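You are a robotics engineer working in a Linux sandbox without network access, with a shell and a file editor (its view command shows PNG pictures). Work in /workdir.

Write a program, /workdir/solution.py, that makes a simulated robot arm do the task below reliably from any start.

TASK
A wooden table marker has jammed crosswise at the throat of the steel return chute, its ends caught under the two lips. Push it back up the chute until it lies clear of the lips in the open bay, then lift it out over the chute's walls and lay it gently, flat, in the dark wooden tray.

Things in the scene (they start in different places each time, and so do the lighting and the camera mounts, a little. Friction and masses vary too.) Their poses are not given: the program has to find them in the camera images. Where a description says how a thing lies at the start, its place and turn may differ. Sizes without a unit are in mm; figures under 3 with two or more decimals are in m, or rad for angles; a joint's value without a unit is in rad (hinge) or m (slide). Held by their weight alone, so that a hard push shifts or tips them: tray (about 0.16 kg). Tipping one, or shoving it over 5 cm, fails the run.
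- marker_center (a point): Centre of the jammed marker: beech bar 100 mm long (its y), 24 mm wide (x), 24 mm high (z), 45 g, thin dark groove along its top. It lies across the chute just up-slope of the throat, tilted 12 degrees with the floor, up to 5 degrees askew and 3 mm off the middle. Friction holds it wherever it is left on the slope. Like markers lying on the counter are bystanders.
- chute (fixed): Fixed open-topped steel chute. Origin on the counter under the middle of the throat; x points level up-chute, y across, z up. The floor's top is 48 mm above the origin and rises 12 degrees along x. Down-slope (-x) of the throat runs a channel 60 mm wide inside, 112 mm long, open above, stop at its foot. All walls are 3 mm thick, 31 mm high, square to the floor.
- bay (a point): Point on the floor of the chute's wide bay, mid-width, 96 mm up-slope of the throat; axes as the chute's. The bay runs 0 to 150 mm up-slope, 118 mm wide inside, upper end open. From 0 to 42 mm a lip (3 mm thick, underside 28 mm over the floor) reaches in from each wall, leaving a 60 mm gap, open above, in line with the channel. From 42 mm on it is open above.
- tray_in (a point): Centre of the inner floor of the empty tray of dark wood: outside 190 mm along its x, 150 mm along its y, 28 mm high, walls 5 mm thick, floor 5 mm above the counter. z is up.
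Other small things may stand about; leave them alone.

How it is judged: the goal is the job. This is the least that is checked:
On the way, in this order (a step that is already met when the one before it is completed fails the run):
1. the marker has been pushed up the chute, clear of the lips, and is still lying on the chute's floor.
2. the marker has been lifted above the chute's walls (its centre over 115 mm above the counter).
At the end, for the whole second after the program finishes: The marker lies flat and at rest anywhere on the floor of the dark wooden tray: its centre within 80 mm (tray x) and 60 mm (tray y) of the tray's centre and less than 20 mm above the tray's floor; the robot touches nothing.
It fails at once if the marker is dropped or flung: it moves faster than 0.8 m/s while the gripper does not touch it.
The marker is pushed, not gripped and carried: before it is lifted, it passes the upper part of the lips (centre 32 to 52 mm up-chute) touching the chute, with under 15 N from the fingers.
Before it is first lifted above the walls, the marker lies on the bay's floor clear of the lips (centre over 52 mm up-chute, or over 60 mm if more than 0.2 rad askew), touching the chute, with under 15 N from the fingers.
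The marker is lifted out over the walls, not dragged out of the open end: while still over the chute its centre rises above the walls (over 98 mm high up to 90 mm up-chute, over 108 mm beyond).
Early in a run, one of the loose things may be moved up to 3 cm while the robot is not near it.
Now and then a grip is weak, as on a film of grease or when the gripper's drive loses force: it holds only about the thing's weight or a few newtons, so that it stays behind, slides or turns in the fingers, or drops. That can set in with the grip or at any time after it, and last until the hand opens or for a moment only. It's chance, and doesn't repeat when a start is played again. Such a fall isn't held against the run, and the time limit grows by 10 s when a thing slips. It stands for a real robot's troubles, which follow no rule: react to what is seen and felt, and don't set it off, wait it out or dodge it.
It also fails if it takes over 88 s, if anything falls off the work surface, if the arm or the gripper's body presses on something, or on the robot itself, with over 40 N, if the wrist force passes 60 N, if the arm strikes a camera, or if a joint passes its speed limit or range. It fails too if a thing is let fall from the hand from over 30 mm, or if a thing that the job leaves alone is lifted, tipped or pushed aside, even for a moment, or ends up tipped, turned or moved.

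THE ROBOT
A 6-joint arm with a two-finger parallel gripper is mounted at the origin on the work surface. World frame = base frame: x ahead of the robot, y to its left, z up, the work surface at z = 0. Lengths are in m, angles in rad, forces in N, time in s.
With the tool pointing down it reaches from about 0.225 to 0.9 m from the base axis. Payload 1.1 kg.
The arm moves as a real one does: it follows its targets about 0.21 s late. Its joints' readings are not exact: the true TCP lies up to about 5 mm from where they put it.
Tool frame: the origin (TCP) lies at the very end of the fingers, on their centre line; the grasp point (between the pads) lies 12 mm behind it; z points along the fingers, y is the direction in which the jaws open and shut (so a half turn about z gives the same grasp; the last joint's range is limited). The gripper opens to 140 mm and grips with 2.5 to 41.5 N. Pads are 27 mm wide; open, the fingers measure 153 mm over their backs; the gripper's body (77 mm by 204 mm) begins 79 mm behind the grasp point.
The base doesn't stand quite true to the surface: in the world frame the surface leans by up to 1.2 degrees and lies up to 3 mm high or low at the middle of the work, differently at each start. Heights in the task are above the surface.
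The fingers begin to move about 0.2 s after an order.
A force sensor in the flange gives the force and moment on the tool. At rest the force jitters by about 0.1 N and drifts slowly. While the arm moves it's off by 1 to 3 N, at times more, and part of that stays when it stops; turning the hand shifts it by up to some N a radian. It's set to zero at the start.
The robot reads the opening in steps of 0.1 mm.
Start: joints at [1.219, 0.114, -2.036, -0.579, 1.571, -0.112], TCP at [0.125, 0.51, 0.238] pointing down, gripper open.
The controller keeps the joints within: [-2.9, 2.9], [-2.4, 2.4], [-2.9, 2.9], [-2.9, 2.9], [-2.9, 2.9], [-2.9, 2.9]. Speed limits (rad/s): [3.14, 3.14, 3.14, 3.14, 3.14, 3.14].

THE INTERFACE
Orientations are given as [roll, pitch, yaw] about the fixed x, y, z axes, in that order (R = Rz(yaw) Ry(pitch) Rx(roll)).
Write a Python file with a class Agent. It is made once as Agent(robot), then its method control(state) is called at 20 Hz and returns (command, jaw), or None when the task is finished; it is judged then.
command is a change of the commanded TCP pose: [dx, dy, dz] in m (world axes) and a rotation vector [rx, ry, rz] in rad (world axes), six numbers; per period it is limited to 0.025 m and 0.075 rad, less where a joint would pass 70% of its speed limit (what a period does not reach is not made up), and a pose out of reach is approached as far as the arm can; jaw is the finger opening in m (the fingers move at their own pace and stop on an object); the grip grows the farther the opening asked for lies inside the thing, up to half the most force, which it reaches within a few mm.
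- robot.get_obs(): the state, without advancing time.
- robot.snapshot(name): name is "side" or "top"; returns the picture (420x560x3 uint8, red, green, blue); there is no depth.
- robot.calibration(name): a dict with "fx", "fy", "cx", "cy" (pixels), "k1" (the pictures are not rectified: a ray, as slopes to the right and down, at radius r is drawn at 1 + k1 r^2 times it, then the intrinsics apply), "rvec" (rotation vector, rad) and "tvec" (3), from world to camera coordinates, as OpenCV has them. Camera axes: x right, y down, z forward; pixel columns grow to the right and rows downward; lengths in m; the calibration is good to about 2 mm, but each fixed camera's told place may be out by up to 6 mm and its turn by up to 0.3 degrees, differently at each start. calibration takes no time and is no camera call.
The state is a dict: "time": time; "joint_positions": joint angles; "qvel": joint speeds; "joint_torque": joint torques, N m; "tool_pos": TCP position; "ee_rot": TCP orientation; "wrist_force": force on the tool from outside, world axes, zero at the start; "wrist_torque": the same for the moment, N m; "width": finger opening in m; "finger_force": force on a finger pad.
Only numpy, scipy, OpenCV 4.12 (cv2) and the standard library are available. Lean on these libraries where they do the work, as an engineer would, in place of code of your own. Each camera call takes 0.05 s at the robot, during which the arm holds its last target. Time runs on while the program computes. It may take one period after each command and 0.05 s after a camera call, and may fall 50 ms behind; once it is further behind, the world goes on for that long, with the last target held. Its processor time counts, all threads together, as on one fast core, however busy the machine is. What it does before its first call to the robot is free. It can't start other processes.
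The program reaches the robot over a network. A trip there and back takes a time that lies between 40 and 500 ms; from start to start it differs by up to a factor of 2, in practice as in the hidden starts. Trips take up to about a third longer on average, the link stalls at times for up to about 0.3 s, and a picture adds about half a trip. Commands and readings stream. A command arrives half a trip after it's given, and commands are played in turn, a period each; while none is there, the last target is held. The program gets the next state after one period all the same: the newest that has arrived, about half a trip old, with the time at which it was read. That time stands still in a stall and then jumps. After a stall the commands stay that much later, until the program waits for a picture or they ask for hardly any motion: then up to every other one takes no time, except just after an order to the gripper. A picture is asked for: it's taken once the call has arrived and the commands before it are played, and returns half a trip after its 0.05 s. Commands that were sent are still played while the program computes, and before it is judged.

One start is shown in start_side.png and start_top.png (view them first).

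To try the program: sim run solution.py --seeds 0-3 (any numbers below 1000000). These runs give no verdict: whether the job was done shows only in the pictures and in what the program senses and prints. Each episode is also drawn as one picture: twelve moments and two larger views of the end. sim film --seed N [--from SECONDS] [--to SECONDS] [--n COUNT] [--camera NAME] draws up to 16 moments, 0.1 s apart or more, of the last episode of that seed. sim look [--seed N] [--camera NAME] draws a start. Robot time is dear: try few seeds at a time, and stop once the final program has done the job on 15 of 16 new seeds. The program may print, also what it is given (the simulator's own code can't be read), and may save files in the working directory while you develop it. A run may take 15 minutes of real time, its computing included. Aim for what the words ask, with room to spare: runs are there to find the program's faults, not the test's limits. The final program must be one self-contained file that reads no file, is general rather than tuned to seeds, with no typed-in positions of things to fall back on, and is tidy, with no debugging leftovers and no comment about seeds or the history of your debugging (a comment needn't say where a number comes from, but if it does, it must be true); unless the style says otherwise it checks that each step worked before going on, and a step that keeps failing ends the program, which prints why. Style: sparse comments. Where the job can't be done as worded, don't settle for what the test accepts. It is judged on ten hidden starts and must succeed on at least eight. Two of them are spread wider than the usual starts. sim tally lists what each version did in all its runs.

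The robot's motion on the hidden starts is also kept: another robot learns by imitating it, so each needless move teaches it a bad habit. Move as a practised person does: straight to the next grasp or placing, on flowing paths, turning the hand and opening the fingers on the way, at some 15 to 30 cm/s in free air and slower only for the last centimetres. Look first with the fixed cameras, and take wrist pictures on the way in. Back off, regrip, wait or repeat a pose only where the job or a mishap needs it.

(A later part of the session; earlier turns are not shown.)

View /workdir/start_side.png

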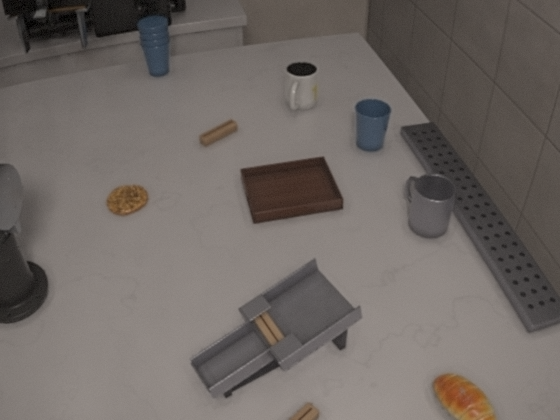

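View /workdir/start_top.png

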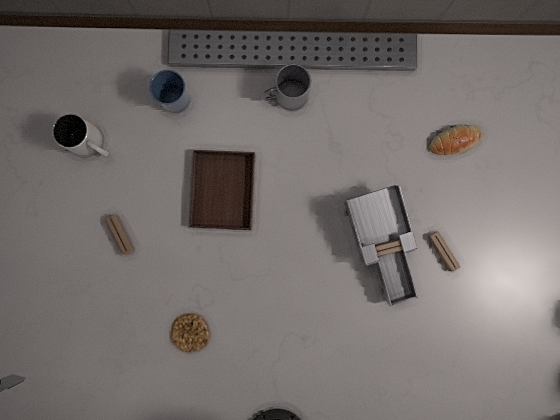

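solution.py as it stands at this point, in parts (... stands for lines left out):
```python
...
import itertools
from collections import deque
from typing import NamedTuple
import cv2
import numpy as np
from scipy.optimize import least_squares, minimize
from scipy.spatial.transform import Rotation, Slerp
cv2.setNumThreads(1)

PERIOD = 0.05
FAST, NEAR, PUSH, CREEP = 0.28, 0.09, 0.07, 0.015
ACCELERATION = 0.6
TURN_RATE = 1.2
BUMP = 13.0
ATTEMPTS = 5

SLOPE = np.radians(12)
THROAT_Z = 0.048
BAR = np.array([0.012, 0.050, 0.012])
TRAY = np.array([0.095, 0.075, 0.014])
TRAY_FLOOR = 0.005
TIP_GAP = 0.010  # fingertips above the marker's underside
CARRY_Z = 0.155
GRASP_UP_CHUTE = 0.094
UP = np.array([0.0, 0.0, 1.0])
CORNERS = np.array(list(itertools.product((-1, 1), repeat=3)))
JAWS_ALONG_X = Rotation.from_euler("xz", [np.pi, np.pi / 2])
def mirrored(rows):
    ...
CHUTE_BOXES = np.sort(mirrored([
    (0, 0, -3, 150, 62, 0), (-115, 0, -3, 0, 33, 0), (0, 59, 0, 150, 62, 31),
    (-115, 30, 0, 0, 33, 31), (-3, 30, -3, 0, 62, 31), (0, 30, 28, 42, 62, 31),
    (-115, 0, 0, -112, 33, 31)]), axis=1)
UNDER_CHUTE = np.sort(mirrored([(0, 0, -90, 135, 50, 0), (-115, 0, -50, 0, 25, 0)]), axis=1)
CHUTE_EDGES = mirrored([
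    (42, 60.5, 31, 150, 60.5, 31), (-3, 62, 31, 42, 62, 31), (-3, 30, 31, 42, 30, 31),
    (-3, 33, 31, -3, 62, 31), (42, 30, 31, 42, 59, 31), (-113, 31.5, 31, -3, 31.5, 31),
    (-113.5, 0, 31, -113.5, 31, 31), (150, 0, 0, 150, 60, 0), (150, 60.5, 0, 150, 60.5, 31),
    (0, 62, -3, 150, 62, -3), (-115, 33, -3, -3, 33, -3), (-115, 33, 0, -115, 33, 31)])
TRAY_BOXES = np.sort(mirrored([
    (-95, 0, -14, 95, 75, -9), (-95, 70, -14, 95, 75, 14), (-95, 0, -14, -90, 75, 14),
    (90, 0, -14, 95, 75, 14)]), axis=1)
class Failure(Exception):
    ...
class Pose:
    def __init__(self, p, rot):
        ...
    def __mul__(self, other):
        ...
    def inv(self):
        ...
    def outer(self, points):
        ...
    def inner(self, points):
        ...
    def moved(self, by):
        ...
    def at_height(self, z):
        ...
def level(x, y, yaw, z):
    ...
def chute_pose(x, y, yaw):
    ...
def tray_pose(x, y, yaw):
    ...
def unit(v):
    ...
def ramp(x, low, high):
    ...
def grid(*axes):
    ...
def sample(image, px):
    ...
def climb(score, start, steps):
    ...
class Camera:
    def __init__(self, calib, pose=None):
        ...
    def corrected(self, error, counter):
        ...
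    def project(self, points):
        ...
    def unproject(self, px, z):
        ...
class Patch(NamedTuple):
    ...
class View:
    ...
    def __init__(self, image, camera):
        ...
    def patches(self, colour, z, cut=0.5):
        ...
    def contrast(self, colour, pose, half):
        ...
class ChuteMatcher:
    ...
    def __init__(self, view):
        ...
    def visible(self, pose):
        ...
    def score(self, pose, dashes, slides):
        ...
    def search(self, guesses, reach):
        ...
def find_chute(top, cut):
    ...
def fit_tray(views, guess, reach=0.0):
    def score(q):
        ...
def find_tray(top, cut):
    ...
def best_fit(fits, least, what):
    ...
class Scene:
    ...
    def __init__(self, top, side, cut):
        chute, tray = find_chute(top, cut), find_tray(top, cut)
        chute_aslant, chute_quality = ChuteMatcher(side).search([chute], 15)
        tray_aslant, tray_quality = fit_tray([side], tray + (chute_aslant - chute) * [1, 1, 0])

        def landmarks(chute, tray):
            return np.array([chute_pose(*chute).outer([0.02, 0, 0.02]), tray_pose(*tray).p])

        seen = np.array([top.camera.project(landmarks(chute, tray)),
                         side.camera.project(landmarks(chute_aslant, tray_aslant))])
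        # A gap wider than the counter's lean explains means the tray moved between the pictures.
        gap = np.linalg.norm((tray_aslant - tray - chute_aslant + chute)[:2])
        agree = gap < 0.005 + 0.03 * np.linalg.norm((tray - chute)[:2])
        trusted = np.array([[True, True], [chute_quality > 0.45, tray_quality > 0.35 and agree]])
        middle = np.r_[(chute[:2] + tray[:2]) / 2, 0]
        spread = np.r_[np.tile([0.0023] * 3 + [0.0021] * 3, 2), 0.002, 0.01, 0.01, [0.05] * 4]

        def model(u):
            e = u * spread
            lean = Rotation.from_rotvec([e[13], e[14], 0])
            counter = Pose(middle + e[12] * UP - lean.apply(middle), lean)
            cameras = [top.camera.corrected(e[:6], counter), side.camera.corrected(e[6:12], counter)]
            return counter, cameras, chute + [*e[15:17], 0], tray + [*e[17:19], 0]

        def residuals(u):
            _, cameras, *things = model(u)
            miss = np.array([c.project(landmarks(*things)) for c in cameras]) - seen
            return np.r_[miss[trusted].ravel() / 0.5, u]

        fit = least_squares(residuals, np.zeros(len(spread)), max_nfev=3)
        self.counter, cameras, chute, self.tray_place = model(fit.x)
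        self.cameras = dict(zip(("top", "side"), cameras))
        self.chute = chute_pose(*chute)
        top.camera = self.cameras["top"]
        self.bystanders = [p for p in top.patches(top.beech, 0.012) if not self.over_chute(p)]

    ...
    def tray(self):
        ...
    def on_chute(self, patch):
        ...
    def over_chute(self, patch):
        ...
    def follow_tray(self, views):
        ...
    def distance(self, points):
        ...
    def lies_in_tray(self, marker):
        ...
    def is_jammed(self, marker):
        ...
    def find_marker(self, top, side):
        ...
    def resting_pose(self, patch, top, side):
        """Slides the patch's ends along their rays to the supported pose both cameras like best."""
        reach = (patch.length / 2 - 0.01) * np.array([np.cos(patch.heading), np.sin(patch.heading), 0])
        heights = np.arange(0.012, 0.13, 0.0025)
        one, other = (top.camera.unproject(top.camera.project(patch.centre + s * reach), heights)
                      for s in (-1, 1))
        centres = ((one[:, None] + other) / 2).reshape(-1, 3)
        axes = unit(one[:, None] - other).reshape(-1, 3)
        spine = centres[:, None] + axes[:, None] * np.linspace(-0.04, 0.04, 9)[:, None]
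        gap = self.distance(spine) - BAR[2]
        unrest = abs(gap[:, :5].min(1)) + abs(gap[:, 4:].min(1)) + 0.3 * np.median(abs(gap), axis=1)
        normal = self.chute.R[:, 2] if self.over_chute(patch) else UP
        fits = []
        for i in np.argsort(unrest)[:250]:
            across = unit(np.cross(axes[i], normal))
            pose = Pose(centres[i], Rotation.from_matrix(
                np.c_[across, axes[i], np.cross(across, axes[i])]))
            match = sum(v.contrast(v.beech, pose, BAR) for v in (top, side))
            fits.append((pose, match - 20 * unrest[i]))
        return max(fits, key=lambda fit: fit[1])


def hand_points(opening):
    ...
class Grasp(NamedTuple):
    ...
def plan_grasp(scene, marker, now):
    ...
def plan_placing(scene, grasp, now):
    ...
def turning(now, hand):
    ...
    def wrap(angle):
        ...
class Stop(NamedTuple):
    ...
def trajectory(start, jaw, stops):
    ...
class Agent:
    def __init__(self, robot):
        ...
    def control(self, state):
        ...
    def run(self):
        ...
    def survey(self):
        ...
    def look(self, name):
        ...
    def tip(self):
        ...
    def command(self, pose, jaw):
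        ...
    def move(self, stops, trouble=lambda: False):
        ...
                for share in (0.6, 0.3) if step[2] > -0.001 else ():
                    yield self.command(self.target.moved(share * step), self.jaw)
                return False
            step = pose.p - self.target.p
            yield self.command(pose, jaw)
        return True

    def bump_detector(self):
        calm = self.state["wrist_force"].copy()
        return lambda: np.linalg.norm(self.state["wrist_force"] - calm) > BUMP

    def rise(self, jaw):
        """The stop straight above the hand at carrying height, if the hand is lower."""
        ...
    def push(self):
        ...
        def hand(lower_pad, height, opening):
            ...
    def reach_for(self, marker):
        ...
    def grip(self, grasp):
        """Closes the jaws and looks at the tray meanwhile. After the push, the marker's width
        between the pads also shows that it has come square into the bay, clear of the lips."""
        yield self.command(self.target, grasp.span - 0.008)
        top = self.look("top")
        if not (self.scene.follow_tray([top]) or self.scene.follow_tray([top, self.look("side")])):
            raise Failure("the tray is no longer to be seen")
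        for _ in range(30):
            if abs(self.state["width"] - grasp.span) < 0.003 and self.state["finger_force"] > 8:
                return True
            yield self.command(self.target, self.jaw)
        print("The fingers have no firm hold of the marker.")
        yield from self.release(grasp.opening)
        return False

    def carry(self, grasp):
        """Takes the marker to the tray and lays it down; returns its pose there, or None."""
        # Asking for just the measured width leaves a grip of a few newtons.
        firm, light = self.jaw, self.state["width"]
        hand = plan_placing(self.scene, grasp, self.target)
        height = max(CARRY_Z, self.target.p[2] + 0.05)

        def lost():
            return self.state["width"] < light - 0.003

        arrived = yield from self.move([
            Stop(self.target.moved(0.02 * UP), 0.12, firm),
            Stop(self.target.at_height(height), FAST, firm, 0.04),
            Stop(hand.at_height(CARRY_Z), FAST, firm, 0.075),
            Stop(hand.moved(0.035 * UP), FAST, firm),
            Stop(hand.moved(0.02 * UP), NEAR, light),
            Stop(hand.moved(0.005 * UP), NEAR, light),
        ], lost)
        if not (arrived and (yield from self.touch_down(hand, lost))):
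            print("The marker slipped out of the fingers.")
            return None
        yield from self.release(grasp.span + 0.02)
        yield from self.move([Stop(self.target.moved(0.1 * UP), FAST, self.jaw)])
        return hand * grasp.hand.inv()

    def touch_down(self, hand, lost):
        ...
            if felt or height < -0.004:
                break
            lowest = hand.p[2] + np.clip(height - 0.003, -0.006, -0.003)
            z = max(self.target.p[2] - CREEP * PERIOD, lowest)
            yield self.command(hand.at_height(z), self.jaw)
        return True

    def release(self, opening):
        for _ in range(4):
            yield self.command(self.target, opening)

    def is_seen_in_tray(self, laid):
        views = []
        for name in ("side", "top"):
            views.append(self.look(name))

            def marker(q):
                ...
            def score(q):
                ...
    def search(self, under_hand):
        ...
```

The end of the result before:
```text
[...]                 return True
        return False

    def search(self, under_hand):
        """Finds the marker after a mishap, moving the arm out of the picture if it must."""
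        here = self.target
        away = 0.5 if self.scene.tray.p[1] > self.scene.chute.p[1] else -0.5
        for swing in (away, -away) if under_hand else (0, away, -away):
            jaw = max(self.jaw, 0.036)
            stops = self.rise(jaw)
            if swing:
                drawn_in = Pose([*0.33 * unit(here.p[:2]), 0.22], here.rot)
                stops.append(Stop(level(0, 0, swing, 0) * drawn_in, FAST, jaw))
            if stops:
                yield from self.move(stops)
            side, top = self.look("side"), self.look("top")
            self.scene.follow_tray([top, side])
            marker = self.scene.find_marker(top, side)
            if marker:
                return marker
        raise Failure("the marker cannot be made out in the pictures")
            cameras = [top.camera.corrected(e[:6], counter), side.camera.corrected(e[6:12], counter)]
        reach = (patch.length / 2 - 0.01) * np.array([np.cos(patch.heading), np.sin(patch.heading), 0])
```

```bash
cd /workdir; python3 - <<'E'
s=open('solution.py').read()
def rep(a,b):
    global s
    assert s.count(a)==1,a
    s=s.replace(a,b)
rep(s[s.index('        for _ in range(30):\n            if abs(self.state["width"] - grasp.span)'):s.index('    def carry')],'''
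        def is_between_pads():
            return abs(self.state["width"] - grasp.span) < 0.003

        def is_firm():
            return is_between_pads() and self.state["finger_force"] > 8

        for last_try in (False, True):
            if not (yield from self.hold(shut, is_between_pads, 30)):
                break
            if (yield from self.hold(shut, is_firm, 8)):
                return True
            if not last_try:
                print("The grip is weak; gripping again.")
                yield from self.hold(grasp.span + 0.012, lambda: not is_between_pads(), 30)
                yield from self.hold(shut, lambda: False, 6)
        print("The fingers have no firm hold of the marker.")
        yield from self.hold(grasp.opening, lambda: False, 4)
        return False

'''.replace('lambda: False, 6','periods=6').replace('lambda: False, 4','periods=4'))
rep('''        yield self.command(self.target, grasp.span - 0.008)
''','''        shut = grasp.span - 0.008
        yield self.command(self.target, shut)
''')
rep('''    def release(self, opening):
        for _ in range(4):
            yield self.command(self.target, opening)

''','')
rep('self.release(grasp.span + 0.02)','self.hold(grasp.span + 0.02, periods=4)')
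rep('''    def bump_detector''','''    def hold(self, jaw, until=lambda: False, periods=30):
        """Keeps the arm still; returns whether the awaited thing came about in time."""
        for _ in range(periods):
            if until():
                return True
            yield self.command(self.target, jaw)
        return False

    def bump_detector''')
s=s.replace('is_between_pads, 30)','is_between_pads)').replace('is_between_pads(), 30)','is_between_pads())').replace('is_firm, 8)','is_firm, periods=8)')
rep('self.jaw, self.state["width"]\n','self.jaw, min(self.state["width"], grasp.span - 0.0001)\n')
rep('''            cameras = [top.camera.corrected(e[:6], counter), side.camera.corrected(e[6:12], counter)]
''','''            cameras = [top.camera.corrected(e[:6], counter),
                       side.camera.corrected(e[6:12], counter)]
''')
rep('''        reach = (patch.length / 2 - 0.01) * np.array([np.cos(patch.heading), np.sin(patch.heading), 0])
''','''        reach = level(0, 0, patch.heading, 0).outer([patch.length / 2 - 0.01, 0, 0])
''')
rep('''        spread = np.r_[''','''        # Expected sizes: each camera's shift and turn, the counter's height and lean, two places.
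        spread = np.r_[''')
open('solution.py','w').write(s)
E
sed -n '/    def grip/,/    def carry/p' solution.py; sim run solution.py --seeds 1000-1007
```

```text
    def grip(self, grasp):
        """Closes the jaws and looks at the tray meanwhile. After the push, the marker's width
        between the pads also shows that it has come square into the bay, clear of the lips."""
        shut = grasp.span - 0.008
        yield self.command(self.target, shut)
        top = self.look("top")
        if not (self.scene.follow_tray([top]) or self.scene.follow_tray([top, self.look("side")])):
            raise Failure("the tray is no longer to be seen")

        def is_between_pads():
            return abs(self.state["width"] - grasp.span) < 0.003

        def is_firm():
            return is_between_pads() and self.state["finger_force"] > 8

        for last_try in (False, True):
            if not (yield from self.hold(shut, is_between_pads)):
                break
            if (yield from self.hold(shut, is_firm, periods=8)):
                return True
            if not last_try:
                print("The grip is weak; gripping again.")
                yield from self.hold(grasp.span + 0.012, lambda: not is_between_pads())
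                yield from self.hold(shut, periods=6)
        print("The fingers have no firm hold of the marker.")
        yield from self.hold(grasp.opening, periods=4)
        return False

    def carry(self, grasp):
seed 1000: ran (14.23 s, 0.1 s of it while the program computed)
  peaks (forces smoothed over 0.04 s; joint_speed as a share of its limit): {'wrist_N': 6.23, 'joint_speed': 0.3}
  printed:
    The marker lies in the tray.
seed 1001: ran (12.99 s, 0.13 s of it while the program computed)
  peaks (forces smoothed over 0.04 s; joint_speed as a share of its limit): {'wrist_N': 9.5, 'joint_speed': 0.34}
  printed:
    The marker lies in the tray.
seed 1002: ran (13.97 s, 0.12 s of it while the program computed)
  peaks (forces smoothed over 0.04 s; joint_speed as a share of its limit): {'wrist_N': 9.33, 'joint_speed': 0.27}
  printed:
    The marker lies in the tray.
seed 1003: ran (13.62 s, 0.07 s of it while the program computed)
  peaks (forces smoothed over 0.04 s; joint_speed as a share of its limit): {'wrist_N': 8.11, 'joint_speed': 0.26}
  printed:
    The marker lies in the tray.
seed 1004: ran (16.61 s, 0.19 s of it while the program computed)
  peaks (forces smoothed over 0.04 s; joint_speed as a share of its limit): {'wrist_N': 30.81, 'joint_speed': 0.27}
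  printed:
    The marker slipped out of the fingers.
    The marker lies in the tray.
seed 1005: ran (13.27 s, 0.06 s of it while the program computed)
  peaks (forces smoothed over 0.04 s; joint_speed as a share of its limit): {'wrist_N': 16.21, 'joint_speed': 0.26}
  printed:
    The marker lies in the tray.
seed 1006: ran (52.48 s, 0.88 s of it while the program computed)
  peaks (forces smoothed over 0.04 s; joint_speed as a share of its limit): {'wrist_N': 6.46, 'joint_speed': 0.28}
  printed:
    The marker slipped out of the fingers.
    The fingers have no firm hold of the marker.
    The grip is weak; gripping again.
    The fingers have no firm hold of the marker.
    The grip is weak; gripping again.
    The fingers have no firm hold of the marker.
    Stopped: the marker is not in the tray after 5 attempts.
seed 1007: ran (12.7 s, 0.12 s of it while the program computed)
  peaks (forces smoothed over 0.04 s; joint_speed as a share of its limit): {'wrist_N': 6.22, 'joint_speed': 0.2}
  printed:
    The marker lies in the tray.
seed 1000 drawn, picture: /workdir/pics/film_84_1000.png
seed 1001 drawn, picture: /workdir/pics/film_84_1001.png
seed 1002 drawn, picture: /workdir/pics/film_84_1002.png
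seed 1003 drawn, picture: /workdir/pics/film_84_1003.png
seed 1004 drawn, picture: /workdir/pics/film_84_1004.png
seed 1005 drawn, picture: /workdir/pics/film_84_1005.png
seed 1006 drawn, picture: /workdir/pics/film_84_1006.png
seed 1007 drawn, picture: /workdir/pics/film_84_1007.png
8 run
```

View /workdir/pics/film_84_1006.png

View /workdir/pics/film_84_1004.png

```bash
cd /workdir; sim film --seed 1006 --from 6 --to 18 --n 16 --camera side; sim film --seed 1004 --from 7.5 --to 12 --n 16 --camera side; sim tally | tail -4
```

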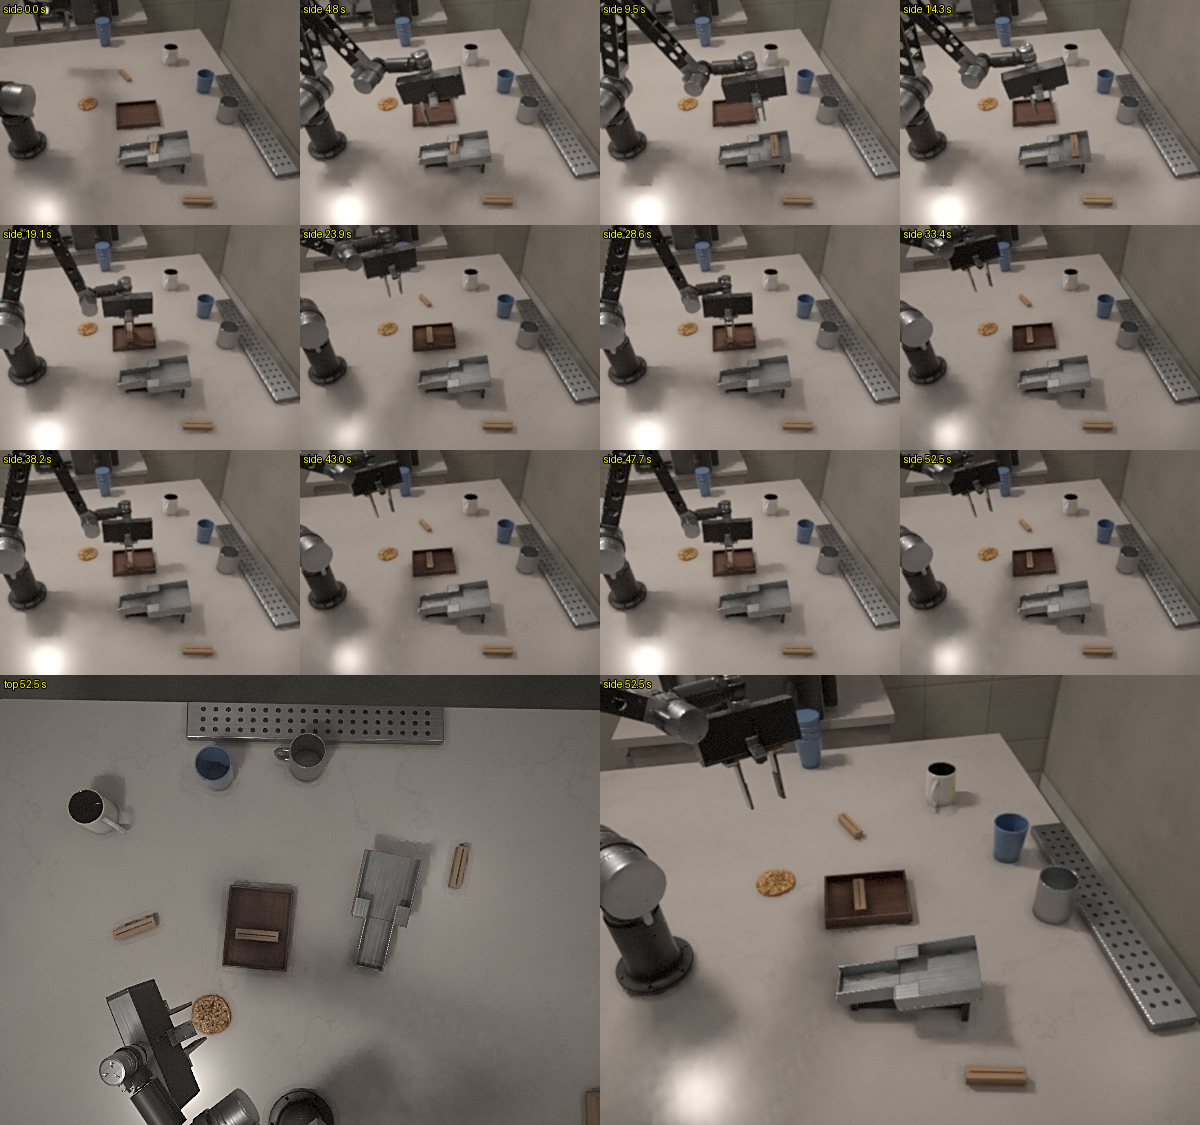

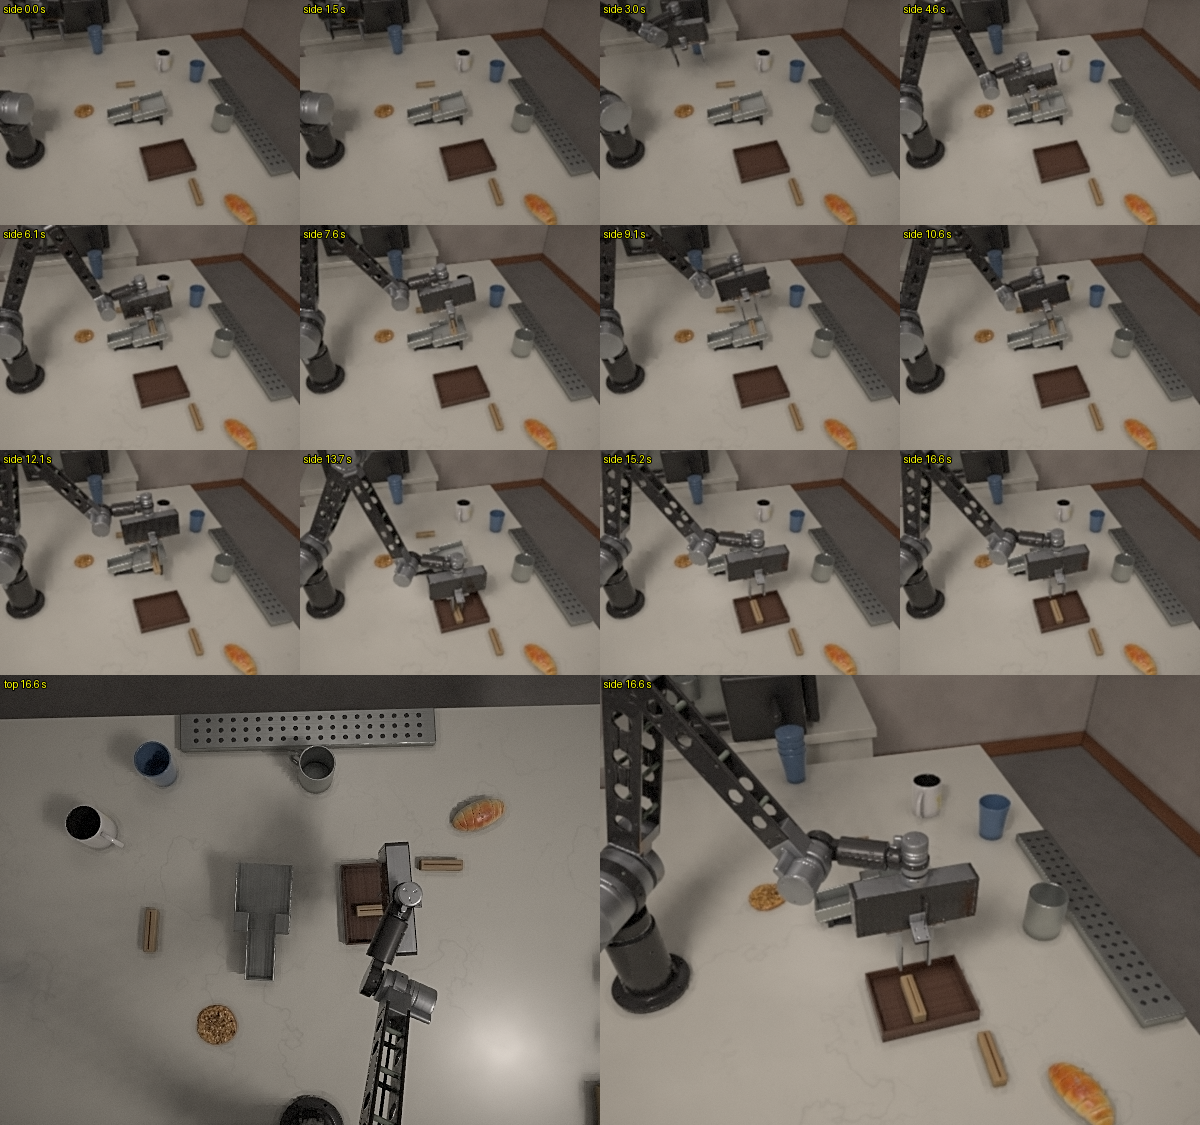

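```text
picture: /workdir/pics/part_1_1006.png
picture: /workdir/pics/part_2_1004.png
version 12, dev_beside.py: 1 runs, on seeds 7; peak wrist force 13 N, highest fall 0 mm, largest shift of a thing to be left alone 0 mm
version 13, dev_counter.py: 1 runs, on seeds 11; peak wrist force 14 N, highest fall 0 mm, largest shift of a thing to be left alone 0 mm
version 14, dev.py: 4 runs, on seeds 35,44,47,51; peak wrist force 9 N, highest fall 0 mm, largest shift of a thing to be left alone 0 mm
version 15, solution.py as it stands: 8 runs, on seeds 1000-1007; peak wrist force 31 N, highest fall 0 mm, largest shift of a thing to be left alone 0 mm
```

```bash
cd /workdir; cat solution.py devtail.py > dev.py; sed -i 's/^ATTEMPTS = 5/ATTEMPTS = 2/' dev.py; sim run dev.py --seeds 1006 | cut -c1-170 &
cd /workdir; sim run dev.py --seeds 1004 | cut -c1-170; wait
```

View /workdir/pics/part_2_1004.png

```text
seed 1004: ran (13.2 s, 0.14 s of it while the program computed)
  peaks (forces smoothed over 0.04 s; joint_speed as a share of its limit): {'wrist_N': 5.71, 'joint_speed': 0.24}
  printed:
    id 102298250 chute [459.5  92.2  48. ] tray [ 544.3 -169.7    1.5] dz [0.0, 0.0]
      0.00 push/move tip [124.4 509.3 237.6] F [0. 0. 0.] w 139.7 ff 0.0
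      5.03 grip tip [513.2  88.4  71. ] F [-0.7  0.3  1.3] w 77.0 ff 0.3
      5.08 grip/hold tip [516.6  88.1  71.6] F [-0.3  0.7  1. ] w 75.2 ff 0.3 TRAY MOVED [-28.5  -2.3   0.2]
      5.92 carry/move tip [549.   85.2  78. ] F [0.6 0.8 0.5] w 23.9 ff 20.7
      8.28 carry/touch_down tip [ 498.2 -170.4   85.9] F [ 0.4  2.  -0.2] w 23.9 ff 20.7
      10.08 carry/hold tip [ 496.2 -172.1   11.9] F [-2.5  1.6  5.7] w 24.0 ff 3.5
      10.28 carry/move tip [ 496.3 -172.2   11.2] F [-1.7  1.   6. ] w 24.0 ff 3.6
      verify True side tray shift [5.2 0.4 0.3] 0.56
    The marker lies in the tray.
      11.10  tip [ 494.8 -171.4   33.9] F [ 0.9  1.1 -0.9] w 44.1 ff 0.0
seed 1004 drawn, picture: /workdir/pics/film_86_1004.png
1 run
seed 1006: ran (26.93 s, 0.74 s of it while the program computed)
  peaks (forces smoothed over 0.04 s; joint_speed as a share of its limit): {'wrist_N': 6.99, 'joint_speed': 0.3}
  printed:
    id 972020595 chute [ 470.1 -172.9   48. ] tray [461.   84.5 176. ] dz [-1.4, 0.3]
      0.00 push/move tip [124.2 510.9 234.2] F [0. 0. 0.] w 139.7 ff 0.0
      6.02 grip tip [ 515.1 -180.3   69.7] F [-1.  -0.2  0.1] w 81.6 ff 0.2
      6.12 grip/hold tip [ 522.3 -181.4   70.9] F [-0.7  0.8  0.4] w 77.6 ff 0.3 TRAY MOVED [-14.1  18.8   0. ]
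      7.00 carry/move tip [ 558.6 -187.7   78. ] F [-0.7  0.6 -0.4] w 23.9 ff 20.7
      9.57 carry/touch_down tip [431.5 102.6  92.9] F [ 0.3  0.5 -1.3] w 23.9 ff 20.6
      10.66 carry/hold tip [427.6 105.6  15.2] F [-2.3 -0.2  5.9] w 24.0 ff 3.7
      10.89 carry/move tip [427.6 105.7  13.6] F [-2.2 -0.1  5.8] w 24.0 ff 3.9
      verify False top tray shift [-1.   0.6  0.2] 0.69
      11.72 search/search/move tip [426.  105.5  22.6] F [ 1.  -0.3 -0.9] w 43.9 ff 0.0
      found [428.8 110.5  29.5] axis [ -7.  -96.9  23.7] in chute frame [-91.4 272.    0.5] tray frame [18.6 -5.8 15.5]
      14.65 reach_for/move tip [341.6 162.7 189. ] F [ 1.7 -0.2  1. ] w 44.1 ff 0.0
      18.62 grip tip [427.2  78.8  63.6] F [0.8 0.2 0.2] w 63.9 ff 0.0
      18.68 grip/hold tip [427.3  79.2  60.5] F [ 0.4  0.2 -0.3] w 63.9 ff 0.0
    The grip is weak; gripping again.
    The fingers have no firm hold of the marker.
      21.88 search/search/move tip [427.   82.3  38.1] F [ 0.7 -0.   0.2] w 16.0 ff 0.0
      found [429.2 110.6  29.5] axis [ -5.4 -97.   23.7] in chute frame [-91.1 272.2   0.4] tray frame [18.2 -6.  15.5]
    Stopped: the marker is not in the tray after 2 attempts.
      23.59  tip [376.9 121.  175.1] F [ 1.  -0.9 -0.7] w 63.9 ff 0.0
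seed 1006 drawn, picture: /workdir/pics/film_85_1006.png
1 run
```

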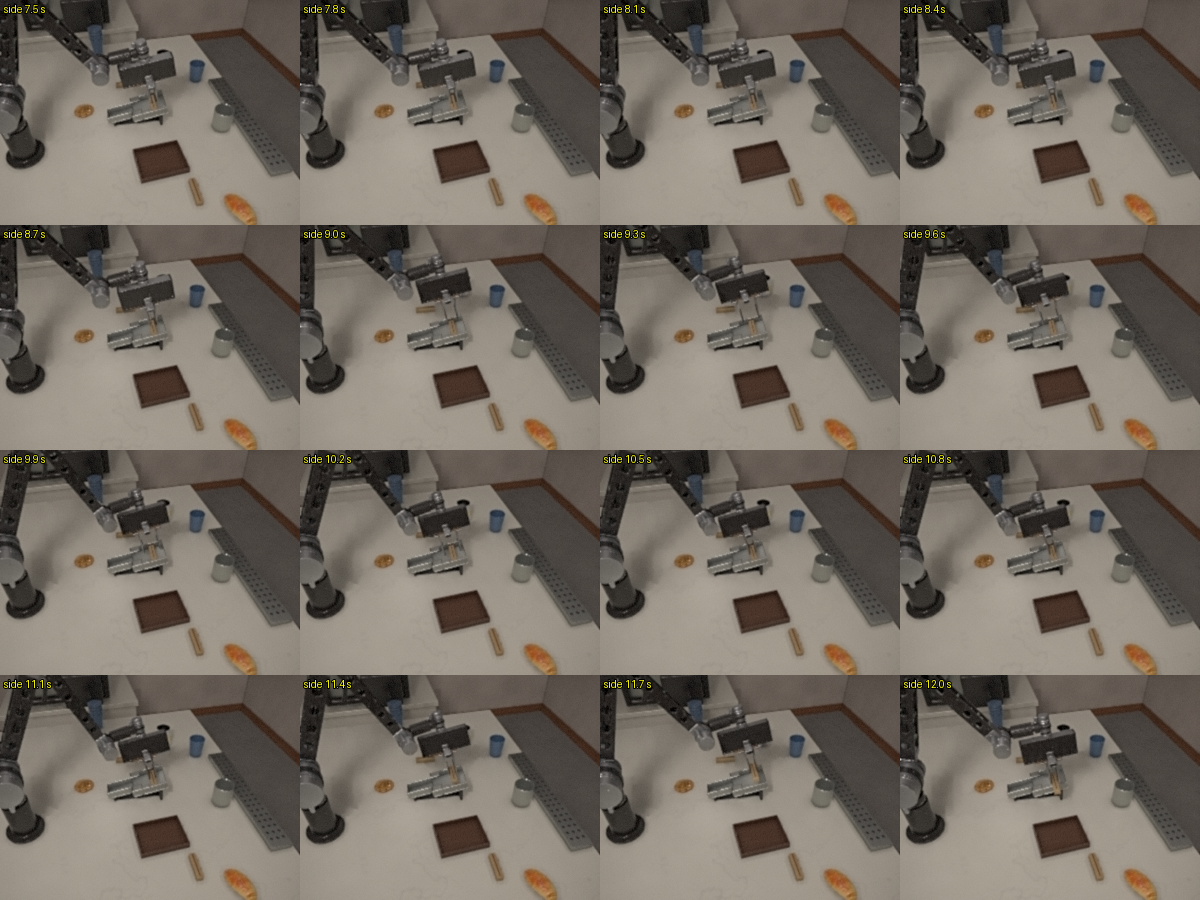

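```bash
cd /workdir; cat > c.py <<'E'
import pickle,sys,glob,os
from solution import *
np.set_printoptions(precision=2,suppress=True,linewidth=200)
rows=[]
for id in sys.argv[1:]:
    log,pics=pickle.load(open('logs/r%s.pkl'%id,'rb'))
    S=Scene(*[View(p[1],Camera(p[2])) for p in pics[:2]],.5)
    c=[l[2] for l in log if 'touch_down' in l[0]][-1]
    for n,im,_,o in pics[3:7]:
        v=View(im,S.cameras[n]);u=v.camera.project(c)
        f=lambda a:cv2.resize(cv2.getRectSubPix(np.float32(a),(110,90),tuple(u)),None,fx=3,fy=3,interpolation=cv2.INTER_NEAREST)
        r,g,b=cv2.split(v.log);G=lambda a:np.dstack([a]*3)
        rows.append(np.vstack([f(im[:,:,::-1]*1.5),G(f(v.beech*255)),G(f(v.dark_wood*255)),G(f((g-b)*800)),G(f((r-g)*600)),G(f(((r+g+b)/3+1.6)*150))]))
cv2.imwrite('z.png',np.clip(np.hstack(rows),0,255).astype('uint8'))
E
python3 c.py 972020595 830412333 567016545
```

View /workdir/z.png

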